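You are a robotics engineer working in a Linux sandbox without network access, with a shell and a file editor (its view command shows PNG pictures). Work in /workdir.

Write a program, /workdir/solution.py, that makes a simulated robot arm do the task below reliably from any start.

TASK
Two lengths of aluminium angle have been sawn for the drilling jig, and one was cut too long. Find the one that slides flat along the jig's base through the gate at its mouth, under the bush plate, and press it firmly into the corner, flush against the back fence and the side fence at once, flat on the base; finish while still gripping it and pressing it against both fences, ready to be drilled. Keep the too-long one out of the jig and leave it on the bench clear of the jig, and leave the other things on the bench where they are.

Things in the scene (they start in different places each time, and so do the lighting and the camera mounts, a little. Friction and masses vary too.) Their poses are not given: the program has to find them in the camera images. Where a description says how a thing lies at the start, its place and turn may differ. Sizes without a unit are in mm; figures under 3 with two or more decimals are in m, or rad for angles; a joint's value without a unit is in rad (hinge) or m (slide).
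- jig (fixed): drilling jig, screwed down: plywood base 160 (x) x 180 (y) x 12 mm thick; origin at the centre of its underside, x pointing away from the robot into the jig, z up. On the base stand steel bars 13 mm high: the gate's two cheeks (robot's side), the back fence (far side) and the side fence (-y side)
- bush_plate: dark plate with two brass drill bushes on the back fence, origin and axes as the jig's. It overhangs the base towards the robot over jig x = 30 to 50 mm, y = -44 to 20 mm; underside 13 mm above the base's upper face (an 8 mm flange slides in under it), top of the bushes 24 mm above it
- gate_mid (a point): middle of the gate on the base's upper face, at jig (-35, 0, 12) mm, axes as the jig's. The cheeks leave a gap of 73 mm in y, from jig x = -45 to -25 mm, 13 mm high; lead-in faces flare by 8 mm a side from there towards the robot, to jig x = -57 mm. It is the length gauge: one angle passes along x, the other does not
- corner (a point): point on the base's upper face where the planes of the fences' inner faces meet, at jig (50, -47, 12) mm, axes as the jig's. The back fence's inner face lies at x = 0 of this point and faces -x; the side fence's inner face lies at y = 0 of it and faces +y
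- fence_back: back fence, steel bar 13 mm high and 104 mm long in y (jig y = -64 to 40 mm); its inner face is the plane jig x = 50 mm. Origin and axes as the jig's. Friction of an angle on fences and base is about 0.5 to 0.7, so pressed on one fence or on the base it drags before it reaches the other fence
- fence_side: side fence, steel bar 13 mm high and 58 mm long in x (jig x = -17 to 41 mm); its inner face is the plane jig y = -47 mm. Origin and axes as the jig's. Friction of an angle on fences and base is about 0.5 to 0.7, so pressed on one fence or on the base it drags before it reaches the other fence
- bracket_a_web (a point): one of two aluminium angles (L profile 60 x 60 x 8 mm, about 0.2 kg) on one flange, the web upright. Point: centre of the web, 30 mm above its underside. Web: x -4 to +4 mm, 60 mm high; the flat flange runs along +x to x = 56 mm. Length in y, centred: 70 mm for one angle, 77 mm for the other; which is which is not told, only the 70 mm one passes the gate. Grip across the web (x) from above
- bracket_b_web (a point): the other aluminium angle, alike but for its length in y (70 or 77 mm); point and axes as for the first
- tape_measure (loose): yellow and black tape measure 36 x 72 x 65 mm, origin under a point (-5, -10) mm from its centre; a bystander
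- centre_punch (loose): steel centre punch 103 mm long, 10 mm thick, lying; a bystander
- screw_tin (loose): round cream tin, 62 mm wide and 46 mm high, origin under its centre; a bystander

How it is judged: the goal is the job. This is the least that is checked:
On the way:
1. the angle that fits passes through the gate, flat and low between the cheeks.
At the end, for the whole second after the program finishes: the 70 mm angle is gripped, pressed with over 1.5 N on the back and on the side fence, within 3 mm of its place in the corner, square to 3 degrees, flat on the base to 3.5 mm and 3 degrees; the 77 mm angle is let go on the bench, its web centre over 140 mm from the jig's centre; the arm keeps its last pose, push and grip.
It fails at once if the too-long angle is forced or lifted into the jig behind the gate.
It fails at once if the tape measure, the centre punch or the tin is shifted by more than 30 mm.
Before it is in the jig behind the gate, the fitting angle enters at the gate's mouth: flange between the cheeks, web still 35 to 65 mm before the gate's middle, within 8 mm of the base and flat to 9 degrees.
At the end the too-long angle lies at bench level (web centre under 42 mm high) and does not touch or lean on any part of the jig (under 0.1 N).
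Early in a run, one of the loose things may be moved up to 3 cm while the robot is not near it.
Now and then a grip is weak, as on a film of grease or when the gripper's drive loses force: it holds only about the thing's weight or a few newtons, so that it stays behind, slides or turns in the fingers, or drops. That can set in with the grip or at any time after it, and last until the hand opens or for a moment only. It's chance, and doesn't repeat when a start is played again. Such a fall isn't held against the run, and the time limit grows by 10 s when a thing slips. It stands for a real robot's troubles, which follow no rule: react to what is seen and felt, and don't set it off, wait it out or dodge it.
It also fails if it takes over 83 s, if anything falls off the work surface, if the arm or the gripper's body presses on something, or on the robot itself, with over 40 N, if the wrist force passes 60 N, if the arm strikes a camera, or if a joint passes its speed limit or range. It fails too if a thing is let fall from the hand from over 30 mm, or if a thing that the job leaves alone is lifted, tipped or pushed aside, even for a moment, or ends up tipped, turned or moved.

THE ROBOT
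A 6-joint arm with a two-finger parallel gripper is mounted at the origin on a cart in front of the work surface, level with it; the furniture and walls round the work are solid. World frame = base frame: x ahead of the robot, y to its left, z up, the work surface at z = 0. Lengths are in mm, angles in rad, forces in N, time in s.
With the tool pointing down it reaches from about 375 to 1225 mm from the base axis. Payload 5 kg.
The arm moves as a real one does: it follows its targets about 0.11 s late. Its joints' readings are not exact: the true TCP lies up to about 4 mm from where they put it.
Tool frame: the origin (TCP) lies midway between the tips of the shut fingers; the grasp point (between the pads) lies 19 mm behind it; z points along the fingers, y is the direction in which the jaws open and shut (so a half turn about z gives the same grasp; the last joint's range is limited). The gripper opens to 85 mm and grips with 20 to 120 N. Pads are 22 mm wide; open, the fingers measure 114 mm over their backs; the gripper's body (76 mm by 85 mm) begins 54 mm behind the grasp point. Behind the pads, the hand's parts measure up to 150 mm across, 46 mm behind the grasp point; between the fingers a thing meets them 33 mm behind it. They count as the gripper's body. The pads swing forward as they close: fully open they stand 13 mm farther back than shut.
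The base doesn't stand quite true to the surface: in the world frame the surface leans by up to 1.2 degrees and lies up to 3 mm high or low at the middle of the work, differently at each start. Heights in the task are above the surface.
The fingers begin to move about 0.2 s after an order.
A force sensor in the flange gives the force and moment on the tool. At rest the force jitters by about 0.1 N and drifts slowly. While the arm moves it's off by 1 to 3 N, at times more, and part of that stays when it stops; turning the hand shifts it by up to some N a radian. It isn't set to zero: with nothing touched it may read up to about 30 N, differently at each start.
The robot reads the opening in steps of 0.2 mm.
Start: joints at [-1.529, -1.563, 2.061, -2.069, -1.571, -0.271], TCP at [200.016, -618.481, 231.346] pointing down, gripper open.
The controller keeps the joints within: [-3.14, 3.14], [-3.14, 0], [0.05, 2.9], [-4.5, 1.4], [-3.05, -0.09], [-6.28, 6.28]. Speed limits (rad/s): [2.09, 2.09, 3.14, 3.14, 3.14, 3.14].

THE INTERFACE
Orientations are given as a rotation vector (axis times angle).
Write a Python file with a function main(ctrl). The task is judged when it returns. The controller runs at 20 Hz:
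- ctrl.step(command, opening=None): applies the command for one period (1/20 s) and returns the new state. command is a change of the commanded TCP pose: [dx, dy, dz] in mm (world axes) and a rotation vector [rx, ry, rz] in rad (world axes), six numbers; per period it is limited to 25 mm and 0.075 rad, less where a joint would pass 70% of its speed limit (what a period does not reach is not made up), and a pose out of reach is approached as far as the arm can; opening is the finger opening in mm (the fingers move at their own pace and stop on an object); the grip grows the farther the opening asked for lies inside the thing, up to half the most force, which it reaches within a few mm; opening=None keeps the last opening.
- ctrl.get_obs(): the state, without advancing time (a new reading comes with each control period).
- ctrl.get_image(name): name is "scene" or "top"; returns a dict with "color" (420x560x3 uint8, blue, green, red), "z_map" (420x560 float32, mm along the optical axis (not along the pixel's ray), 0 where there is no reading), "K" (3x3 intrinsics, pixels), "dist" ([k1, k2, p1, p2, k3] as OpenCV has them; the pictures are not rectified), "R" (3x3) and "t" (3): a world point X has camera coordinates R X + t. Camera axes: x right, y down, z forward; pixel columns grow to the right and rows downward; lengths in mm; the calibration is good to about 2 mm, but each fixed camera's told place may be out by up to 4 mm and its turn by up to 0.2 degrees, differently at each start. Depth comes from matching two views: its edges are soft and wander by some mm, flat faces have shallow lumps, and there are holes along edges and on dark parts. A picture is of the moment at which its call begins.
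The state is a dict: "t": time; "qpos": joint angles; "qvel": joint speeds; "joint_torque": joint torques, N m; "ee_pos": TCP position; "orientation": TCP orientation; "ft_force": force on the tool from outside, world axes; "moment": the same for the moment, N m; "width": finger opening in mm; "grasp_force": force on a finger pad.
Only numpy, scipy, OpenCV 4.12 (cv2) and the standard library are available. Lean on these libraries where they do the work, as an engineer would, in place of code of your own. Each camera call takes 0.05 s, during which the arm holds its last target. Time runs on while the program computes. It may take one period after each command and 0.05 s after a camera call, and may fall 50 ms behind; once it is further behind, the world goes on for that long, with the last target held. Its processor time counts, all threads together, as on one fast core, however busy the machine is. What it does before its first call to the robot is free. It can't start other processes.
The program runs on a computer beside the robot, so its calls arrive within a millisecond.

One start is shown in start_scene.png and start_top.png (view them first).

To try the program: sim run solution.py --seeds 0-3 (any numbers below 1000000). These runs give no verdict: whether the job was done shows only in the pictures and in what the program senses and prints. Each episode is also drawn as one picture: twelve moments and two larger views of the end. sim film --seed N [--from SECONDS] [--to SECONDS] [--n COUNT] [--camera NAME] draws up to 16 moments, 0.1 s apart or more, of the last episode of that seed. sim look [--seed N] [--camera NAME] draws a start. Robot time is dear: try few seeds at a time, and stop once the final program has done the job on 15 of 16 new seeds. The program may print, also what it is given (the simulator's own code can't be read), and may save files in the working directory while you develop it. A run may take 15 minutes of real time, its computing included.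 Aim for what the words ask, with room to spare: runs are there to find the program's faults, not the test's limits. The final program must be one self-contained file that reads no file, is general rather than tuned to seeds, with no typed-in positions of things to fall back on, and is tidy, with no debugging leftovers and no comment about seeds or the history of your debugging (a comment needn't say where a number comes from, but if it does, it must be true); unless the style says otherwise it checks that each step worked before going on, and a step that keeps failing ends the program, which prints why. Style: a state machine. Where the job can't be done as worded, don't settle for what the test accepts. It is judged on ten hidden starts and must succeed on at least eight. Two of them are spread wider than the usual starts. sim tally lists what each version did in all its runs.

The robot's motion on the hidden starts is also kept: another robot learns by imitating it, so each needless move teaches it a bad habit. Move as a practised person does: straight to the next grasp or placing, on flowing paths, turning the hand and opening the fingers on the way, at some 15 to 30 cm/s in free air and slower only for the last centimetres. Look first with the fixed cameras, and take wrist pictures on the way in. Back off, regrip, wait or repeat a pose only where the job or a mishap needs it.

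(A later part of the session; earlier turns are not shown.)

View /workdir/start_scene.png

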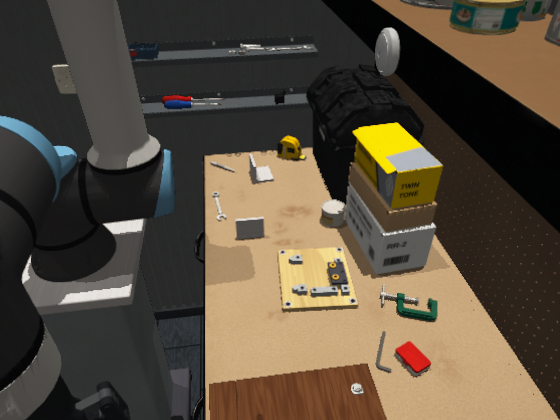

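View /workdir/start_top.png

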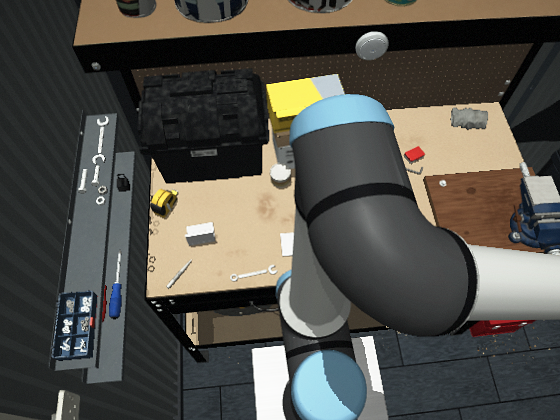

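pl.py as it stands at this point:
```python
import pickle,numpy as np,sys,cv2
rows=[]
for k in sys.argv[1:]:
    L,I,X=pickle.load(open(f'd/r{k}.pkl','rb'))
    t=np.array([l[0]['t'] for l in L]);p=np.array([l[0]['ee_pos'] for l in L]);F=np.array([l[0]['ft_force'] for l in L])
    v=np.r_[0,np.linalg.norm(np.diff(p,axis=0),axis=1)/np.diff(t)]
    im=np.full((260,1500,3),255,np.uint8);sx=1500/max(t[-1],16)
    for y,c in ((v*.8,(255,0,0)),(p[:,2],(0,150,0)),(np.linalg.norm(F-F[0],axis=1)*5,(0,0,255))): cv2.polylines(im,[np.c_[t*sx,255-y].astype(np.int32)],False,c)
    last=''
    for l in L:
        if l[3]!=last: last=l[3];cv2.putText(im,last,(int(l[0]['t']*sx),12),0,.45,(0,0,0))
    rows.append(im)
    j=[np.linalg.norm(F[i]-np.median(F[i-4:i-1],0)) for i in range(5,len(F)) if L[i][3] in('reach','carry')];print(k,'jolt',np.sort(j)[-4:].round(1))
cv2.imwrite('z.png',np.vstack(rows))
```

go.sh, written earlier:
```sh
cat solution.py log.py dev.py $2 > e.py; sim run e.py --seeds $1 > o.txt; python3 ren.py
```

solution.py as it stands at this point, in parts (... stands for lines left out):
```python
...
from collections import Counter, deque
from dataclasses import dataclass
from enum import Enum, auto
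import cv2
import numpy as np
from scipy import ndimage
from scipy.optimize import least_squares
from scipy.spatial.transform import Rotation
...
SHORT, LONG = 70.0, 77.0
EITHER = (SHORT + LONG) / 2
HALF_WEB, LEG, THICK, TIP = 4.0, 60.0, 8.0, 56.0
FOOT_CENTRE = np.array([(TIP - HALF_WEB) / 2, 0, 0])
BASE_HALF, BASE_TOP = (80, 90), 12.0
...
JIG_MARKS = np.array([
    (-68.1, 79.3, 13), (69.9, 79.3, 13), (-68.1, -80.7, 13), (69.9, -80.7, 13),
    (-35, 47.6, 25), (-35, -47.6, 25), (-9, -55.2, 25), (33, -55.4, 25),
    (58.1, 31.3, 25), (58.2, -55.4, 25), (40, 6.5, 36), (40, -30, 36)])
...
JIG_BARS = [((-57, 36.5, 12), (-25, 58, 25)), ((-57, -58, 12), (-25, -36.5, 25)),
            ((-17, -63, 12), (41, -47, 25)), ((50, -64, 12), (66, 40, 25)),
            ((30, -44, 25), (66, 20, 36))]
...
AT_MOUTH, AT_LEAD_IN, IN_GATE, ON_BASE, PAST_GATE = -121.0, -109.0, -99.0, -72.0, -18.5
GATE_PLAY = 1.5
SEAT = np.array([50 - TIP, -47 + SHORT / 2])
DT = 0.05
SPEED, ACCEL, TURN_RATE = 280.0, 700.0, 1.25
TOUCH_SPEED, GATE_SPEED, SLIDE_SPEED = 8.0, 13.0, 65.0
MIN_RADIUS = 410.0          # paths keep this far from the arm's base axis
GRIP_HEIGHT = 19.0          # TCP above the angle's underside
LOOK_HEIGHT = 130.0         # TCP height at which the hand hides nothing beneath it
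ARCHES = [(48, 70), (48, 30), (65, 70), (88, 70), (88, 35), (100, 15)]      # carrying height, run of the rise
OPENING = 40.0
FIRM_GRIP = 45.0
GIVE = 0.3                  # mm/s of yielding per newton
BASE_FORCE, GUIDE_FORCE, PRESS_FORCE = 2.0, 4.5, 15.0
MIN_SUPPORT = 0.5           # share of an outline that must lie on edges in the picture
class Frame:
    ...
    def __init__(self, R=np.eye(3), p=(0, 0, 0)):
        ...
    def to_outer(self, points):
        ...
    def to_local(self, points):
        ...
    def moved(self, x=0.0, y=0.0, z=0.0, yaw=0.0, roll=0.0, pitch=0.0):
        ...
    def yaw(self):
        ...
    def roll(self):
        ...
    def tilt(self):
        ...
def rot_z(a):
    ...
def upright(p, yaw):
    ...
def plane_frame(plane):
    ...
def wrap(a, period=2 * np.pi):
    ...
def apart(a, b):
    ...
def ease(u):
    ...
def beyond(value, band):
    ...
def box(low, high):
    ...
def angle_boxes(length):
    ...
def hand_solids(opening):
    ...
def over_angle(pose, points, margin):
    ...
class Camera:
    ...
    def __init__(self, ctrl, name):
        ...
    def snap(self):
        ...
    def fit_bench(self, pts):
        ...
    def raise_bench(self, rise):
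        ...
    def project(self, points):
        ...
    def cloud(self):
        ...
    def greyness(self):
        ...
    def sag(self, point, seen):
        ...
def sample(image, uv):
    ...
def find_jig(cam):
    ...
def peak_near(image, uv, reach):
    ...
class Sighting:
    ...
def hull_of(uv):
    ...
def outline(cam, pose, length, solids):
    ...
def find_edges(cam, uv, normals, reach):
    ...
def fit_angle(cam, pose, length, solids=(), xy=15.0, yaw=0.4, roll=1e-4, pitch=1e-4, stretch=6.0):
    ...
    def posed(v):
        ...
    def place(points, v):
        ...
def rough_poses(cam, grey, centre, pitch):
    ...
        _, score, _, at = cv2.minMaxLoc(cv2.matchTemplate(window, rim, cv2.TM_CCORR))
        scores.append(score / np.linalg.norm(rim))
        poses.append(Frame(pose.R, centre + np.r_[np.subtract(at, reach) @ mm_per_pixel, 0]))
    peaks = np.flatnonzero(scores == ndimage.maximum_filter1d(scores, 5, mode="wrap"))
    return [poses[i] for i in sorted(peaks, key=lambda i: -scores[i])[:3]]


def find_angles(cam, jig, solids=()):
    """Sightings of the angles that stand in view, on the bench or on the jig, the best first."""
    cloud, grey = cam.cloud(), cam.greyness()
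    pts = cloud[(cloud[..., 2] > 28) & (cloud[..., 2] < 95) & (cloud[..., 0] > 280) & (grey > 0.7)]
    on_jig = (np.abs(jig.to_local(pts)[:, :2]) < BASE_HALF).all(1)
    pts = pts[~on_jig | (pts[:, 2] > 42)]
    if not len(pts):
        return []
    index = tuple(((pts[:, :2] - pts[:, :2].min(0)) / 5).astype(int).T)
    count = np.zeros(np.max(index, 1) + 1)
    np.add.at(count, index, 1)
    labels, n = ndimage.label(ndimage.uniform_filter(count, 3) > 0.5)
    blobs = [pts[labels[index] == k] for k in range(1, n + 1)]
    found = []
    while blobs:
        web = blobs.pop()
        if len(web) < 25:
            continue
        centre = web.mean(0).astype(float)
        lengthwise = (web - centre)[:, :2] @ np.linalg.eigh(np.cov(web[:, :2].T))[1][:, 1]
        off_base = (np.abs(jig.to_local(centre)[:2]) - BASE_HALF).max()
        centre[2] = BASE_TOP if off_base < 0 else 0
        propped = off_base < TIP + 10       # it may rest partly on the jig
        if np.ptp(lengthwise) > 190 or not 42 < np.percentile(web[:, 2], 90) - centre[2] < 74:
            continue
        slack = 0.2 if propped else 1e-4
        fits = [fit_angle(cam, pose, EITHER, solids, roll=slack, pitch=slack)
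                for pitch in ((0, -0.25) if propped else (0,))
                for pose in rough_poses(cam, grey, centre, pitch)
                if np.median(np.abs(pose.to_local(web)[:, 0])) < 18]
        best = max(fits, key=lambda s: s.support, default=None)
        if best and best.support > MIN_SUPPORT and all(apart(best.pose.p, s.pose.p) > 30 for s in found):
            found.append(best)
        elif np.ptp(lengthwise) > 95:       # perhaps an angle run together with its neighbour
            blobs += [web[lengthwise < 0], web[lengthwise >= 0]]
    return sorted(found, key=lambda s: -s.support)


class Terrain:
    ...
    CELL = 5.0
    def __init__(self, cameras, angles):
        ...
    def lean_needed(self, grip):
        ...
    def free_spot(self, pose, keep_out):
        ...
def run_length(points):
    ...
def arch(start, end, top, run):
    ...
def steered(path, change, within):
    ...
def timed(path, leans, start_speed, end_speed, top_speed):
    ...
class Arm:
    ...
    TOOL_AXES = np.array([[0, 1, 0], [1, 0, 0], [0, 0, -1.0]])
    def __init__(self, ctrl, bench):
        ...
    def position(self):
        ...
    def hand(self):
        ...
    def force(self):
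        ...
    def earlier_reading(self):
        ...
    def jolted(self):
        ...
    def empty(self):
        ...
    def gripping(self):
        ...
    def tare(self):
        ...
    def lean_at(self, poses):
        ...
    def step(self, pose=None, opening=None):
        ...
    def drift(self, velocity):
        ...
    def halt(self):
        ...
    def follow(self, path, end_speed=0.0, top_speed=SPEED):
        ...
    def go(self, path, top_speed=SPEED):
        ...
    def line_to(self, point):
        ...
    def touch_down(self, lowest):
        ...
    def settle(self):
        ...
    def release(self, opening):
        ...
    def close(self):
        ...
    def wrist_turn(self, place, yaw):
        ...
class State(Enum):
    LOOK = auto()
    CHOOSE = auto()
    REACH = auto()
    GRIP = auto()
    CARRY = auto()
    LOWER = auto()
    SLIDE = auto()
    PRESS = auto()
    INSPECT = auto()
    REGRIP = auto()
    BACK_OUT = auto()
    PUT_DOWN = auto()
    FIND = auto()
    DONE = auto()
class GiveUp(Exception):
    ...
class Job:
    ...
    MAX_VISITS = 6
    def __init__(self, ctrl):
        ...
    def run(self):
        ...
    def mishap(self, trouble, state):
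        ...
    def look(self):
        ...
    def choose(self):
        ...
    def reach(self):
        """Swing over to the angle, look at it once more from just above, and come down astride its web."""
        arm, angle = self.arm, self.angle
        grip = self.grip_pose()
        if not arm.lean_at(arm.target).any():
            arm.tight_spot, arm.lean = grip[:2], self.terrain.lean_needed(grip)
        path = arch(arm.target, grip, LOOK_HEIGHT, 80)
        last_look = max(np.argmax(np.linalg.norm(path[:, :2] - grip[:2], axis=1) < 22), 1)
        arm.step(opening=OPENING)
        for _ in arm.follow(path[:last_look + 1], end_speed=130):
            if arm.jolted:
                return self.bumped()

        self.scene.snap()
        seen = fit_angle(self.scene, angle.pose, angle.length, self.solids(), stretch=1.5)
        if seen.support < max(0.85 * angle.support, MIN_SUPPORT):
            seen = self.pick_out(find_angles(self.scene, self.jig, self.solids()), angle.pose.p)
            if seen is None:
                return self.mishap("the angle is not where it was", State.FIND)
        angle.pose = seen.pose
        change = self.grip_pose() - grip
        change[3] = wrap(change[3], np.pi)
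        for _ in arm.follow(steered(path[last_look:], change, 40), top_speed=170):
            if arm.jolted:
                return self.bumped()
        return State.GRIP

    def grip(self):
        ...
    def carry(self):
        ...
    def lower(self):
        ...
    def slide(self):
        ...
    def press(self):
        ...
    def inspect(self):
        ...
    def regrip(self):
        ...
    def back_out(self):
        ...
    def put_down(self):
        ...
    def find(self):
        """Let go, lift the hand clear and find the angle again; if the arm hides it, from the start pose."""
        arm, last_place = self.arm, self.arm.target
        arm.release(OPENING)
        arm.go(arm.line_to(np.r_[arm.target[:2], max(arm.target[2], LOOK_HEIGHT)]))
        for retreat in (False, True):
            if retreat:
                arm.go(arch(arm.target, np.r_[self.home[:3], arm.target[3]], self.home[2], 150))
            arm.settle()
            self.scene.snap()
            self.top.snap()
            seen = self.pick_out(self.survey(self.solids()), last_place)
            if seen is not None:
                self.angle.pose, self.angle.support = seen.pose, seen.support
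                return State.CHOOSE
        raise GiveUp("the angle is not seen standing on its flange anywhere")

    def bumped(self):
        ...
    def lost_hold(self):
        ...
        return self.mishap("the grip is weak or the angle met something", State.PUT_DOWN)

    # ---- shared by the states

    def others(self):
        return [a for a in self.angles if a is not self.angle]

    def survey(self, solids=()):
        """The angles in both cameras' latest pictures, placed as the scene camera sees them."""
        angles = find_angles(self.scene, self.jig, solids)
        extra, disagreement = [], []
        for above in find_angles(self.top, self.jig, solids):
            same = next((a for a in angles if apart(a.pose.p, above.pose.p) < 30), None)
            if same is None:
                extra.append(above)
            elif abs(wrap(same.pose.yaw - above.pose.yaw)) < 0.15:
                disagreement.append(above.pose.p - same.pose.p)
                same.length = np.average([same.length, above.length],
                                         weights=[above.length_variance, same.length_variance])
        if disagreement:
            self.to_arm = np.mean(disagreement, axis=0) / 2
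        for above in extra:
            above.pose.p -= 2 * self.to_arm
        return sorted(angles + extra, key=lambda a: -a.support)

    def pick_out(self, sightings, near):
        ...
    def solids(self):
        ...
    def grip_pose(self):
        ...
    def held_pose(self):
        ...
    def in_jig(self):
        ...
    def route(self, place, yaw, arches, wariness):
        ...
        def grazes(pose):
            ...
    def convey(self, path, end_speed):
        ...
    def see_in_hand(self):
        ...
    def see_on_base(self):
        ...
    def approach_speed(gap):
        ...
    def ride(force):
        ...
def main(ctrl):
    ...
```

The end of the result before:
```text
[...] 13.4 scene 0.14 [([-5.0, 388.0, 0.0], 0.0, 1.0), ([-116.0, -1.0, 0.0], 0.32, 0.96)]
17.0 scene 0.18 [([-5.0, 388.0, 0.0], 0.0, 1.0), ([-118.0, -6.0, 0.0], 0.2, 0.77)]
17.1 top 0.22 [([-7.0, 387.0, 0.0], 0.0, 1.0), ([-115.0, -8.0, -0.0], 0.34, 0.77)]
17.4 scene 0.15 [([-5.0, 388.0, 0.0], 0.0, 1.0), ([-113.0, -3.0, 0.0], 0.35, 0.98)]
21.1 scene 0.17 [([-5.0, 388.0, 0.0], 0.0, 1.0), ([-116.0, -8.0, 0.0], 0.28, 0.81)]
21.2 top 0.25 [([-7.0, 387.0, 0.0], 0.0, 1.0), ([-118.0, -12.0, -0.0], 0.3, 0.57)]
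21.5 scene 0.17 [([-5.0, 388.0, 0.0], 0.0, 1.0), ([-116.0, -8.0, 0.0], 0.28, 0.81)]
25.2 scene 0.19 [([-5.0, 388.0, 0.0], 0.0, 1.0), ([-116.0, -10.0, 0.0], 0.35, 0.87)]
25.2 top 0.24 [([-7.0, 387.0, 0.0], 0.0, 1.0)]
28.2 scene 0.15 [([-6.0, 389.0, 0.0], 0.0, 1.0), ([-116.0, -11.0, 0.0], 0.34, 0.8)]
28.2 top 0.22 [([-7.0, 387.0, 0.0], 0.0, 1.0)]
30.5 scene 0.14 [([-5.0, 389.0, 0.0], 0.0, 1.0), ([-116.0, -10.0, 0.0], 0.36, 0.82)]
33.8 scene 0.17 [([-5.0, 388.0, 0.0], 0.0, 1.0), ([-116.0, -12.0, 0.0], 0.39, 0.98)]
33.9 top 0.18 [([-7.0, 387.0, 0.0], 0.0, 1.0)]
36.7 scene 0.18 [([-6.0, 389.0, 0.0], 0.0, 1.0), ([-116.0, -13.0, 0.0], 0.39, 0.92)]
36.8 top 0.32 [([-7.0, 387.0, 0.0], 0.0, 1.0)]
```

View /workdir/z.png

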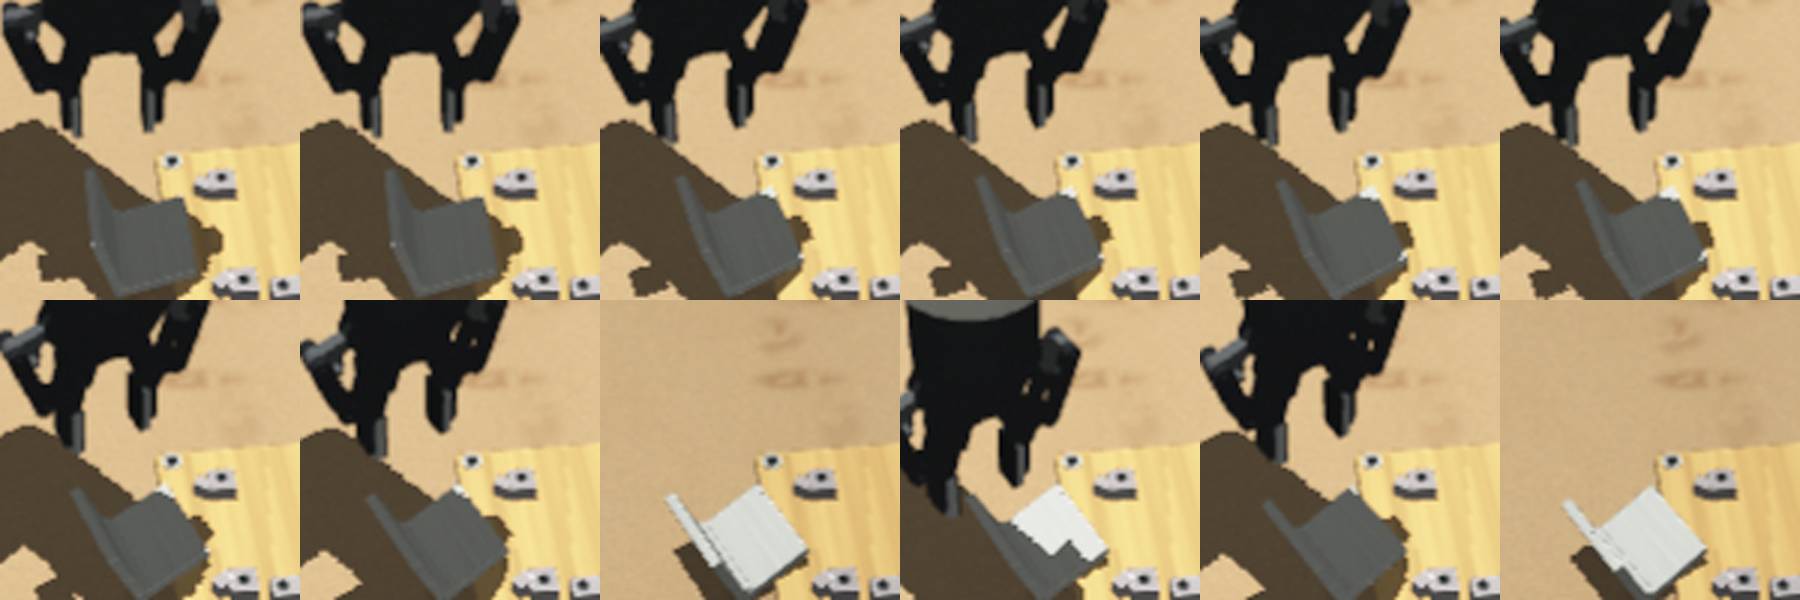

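```bash
cd /workdir; python3 - <<'E'
s=open('solution.py').read()
def rep(a,b,n=1):
    global s
    assert s.count(a)==n,(s.count(a),a)
    s=s.replace(a,b)
rep('''def find_angles(cam, jig, solids=()):
    """Sightings of the angles that stand in view, on the bench or on the jig, the best first."""
''','''def find_angles(cam, jig, solids=(), fallen=False, near=None):
    """Sightings of the angles that stand in view, or only of those near a place; the best first.

    A fallen one may lie propped on the edge of the jig."""
''')
rep('''    if not len(pts):
''','''    if near is not None:
        pts = pts[np.hypot(*(pts - near)[:, :2].T) < 90]
    if not len(pts):
''')
rep('propped = off_base < TIP + 10       # it may rest partly on the jig','propped = fallen and off_base < TIP + 10')
rep('''            seen = self.pick_out(find_angles(self.scene, self.jig, self.solids()), angle.pose.p)
''','''            nearby = find_angles(self.scene, self.jig, self.solids(), angle.pose.tilt > 0.05, angle.pose.p)
            seen = self.pick_out(nearby, angle.pose.p)
''')
rep('def survey(self, solids=()):','def survey(self, solids=(), fallen=False):')
rep('find_angles(self.scene, self.jig, solids)','find_angles(self.scene, self.jig, solids, fallen)')
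rep('find_angles(self.top, self.jig, solids)','find_angles(self.top, self.jig, solids, fallen)')
rep('self.survey(self.solids())','self.survey(self.solids(), fallen=True)')
rep('''            elif abs(wrap(same.pose.yaw - above.pose.yaw)) < 0.15:''','''            elif not fallen and abs(wrap(same.pose.yaw - above.pose.yaw)) < 0.15:''')
open('solution.py','w').write(s)
E
sh go.sh 7 i1.py;  sh go.sh 3 i2.py; python3 pl.py 7 3
```

```text
seed 7: ran (30.4 s, 0.65 s of it while the program computed)
  peaks (forces smoothed over 0.04 s; joint_speed as a share of its limit): {'wrist_N': 22.34, 'joint_speed': 0.49}
  printed:
      fit reach 4.6 d [ 2.3 -4.1 -0. ] jig [-189.1  575.2   -0. ] yaw 1.1 roll 0.0 sup 0.18
      fit reach 4.6 d [ 1.9 -7.8  0. ] jig [-170.   588.7    0. ] yaw -0.7 roll 0.0 sup 0.60
      fit reach 4.6 d [ -6.  -17.5   0. ] jig [-182.1  546.2    0. ] yaw -0.2 roll -0.0 sup 0.52
      fit carry 6.8 d [-2.7  2.4  0.5] jig [-173.8  592.3   26.6] yaw -0.1 roll 6.0 sup 0.60
      fit carry 6.8 d [-2.  17.5  3.4] jig [-174.8  607.4   17.5] yaw -0.0 roll 6.1 sup 0.60
      fit carry 6.8 d [-1.3 32.6  6.2] jig [-175.8  622.5    8.3] yaw 0.0 roll 6.2 sup 0.60
      fit carry 9.2 d [-0.2  2.5 -0. ] jig [-125.2   48.7   84.8] yaw 0.3 roll 1.9 sup 0.89
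      fit lower 10.6 d [ 0.5 -1.3  0. ] jig [-120.1   -1.4   12. ] yaw 0.1 roll -0.3 sup 1.00
    13.4 s: the gate stops the angle; next BACK_OUT
      fit reach 19.4 d [-0.3 -0.9 -0. ] jig [-117.   183.2   -0. ] yaw 0.3 roll 0.0 sup 0.92
      fit carry 21.0 d [ 1.2  1.1 -0. ] jig [-116.5  181.5   15.3] yaw -0.5 roll 1.9 sup 1.00
      fit carry 22.6 d [0.7 4.7 0. ] jig [-120.    46.4   46.1] yaw 1.6 roll -3.0 sup 1.00
      fit lower 23.9 d [0.4 2.8 0. ] jig [-120.8    2.8   12. ] yaw 0.1 roll -0.6 sup 0.89
      fit inspect 29.1 d [0.1 1.1 0. ] jig [ -6.  -10.9  12. ] yaw 0.0 roll -0.0 sup 1.00
    The angle is pressed with 12 N on the back fence and 13 N on the side fence.
    look@0.0 choose@0.4 reach@0.4 grip@5.7 carry@6.2 lower@9.8 slide@10.6 back_out@13.4 put_down@13.8 find@16.1 choose@18.0 reach@18.0 grip@20.1 carry@20.6 lower@23.1 slide@23.9 press@26.6 inspect@29.0 L [73.0, 72.9] off [ -1.7   9.  -19. ] end [ -3.7 -13.1]
seed 7 drawn, picture: /workdir/pics/film_26_7.png
1 run

seed 3: ran (40.35 s, 1.55 s of it while the program computed)
  peaks (forces smoothed over 0.04 s; joint_speed as a share of its limit): {'wrist_N': 37.73, 'joint_speed': 0.32}
  printed:
      fit reach 3.3 d [-0.1 -0.2 -0. ] jig [-47.3 252.4  -0. ] yaw -0.3 roll 0.0 sup 0.98
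      fit carry 4.9 d [-0.9 -0.   0. ] jig [-49.6 249.8  14.7] yaw 0.2 roll 1.1 sup 1.00
      fit carry 5.9 d [-0.5 -0.4  0. ] jig [-108.5   44.    46.5] yaw 0.4 roll -0.6 sup 1.00
      fit lower 7.2 d [ 0.4 -0.4  0. ] jig [-120.5   -0.6   12. ] yaw 0.3 roll -0.3 sup 0.97
      fit reach 9.2 d [-0.  0. -0.] jig [-117.8    0.6    0.3] yaw -0.0 roll 0.9 sup 0.98
    11.3 s: the angle did not lie flat; next PUT_DOWN
      fit reach 14.4 d [-0.  0. -0.] jig [-1.227e+02  4.000e-01 -1.000e-01] yaw 0.0 roll -0.1 sup 0.97
    16.4 s: the angle did not lie flat; next PUT_DOWN
      fit reach 19.6 d [ 0. -0.  0.] jig [-125.6   -0.3    0.4] yaw 0.0 roll 0.1 sup 0.96
    21.5 s: the angle did not lie flat; next PUT_DOWN
      fit reach 24.7 d [ 0. -0.  0.] jig [-127.9    0.2   -0.8] yaw -0.0 roll 0.3 sup 0.97
    26.6 s: the angle did not lie flat; next PUT_DOWN
      fit reach 29.8 d [ 0.  -0.1  0. ] jig [-138.   -3.    0.] yaw 0.0 roll -2.4 sup 0.97
      fit carry 31.6 d [-0.1  0.8  0. ] jig [-138.2   -1.7   13.6] yaw -0.1 roll 1.3 sup 0.96
      fit carry 31.7 d [-0.4 -1.8  0. ] jig [-137.2   -4.5   28. ] yaw 0.5 roll -3.3 sup 0.97
      fit lower 33.4 d [0.2 1.7 0. ] jig [-120.5    1.4   12. ] yaw 0.4 roll -0.3 sup 0.97
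      fit inspect 39.0 d [0.4 0.4 0. ] jig [ -5.6 -11.6  12. ] yaw 0.0 roll -0.0 sup 1.00
    The angle is pressed with 13 N on the back fence and 13 N on the side fence.
    look@0.0 choose@0.4 reach@0.4 grip@4.0 carry@4.5 lower@6.3 find@7.2 choose@9.1 reach@9.1 grip@10.1 put_down@11.3 find@12.5 choose@14.3 reach@14.3 grip@15.3 put_down@16.4 find@17.5 choose@19.4 reach@19.4 grip@20.5 put_down@21.5 find@22.7 choose@24.6 reach@24.6 grip@25.6 put_down@26.6 find@27.8 choose@29.6 reach@29.6 grip@30.8 carry@31.2 lower@32.4 slide@33.4 press@36.1 inspect@39.0 L [75.7, 69.0] off [  0.3   0.  -19.9] end [ -3.7 -15.5]
seed 3 drawn, picture: /workdir/pics/film_27_3.png
1 run

7 jolt [3.7 3.7 4.8 5.3]
3 jolt [3.5 3.5 3.8 4.4]
```

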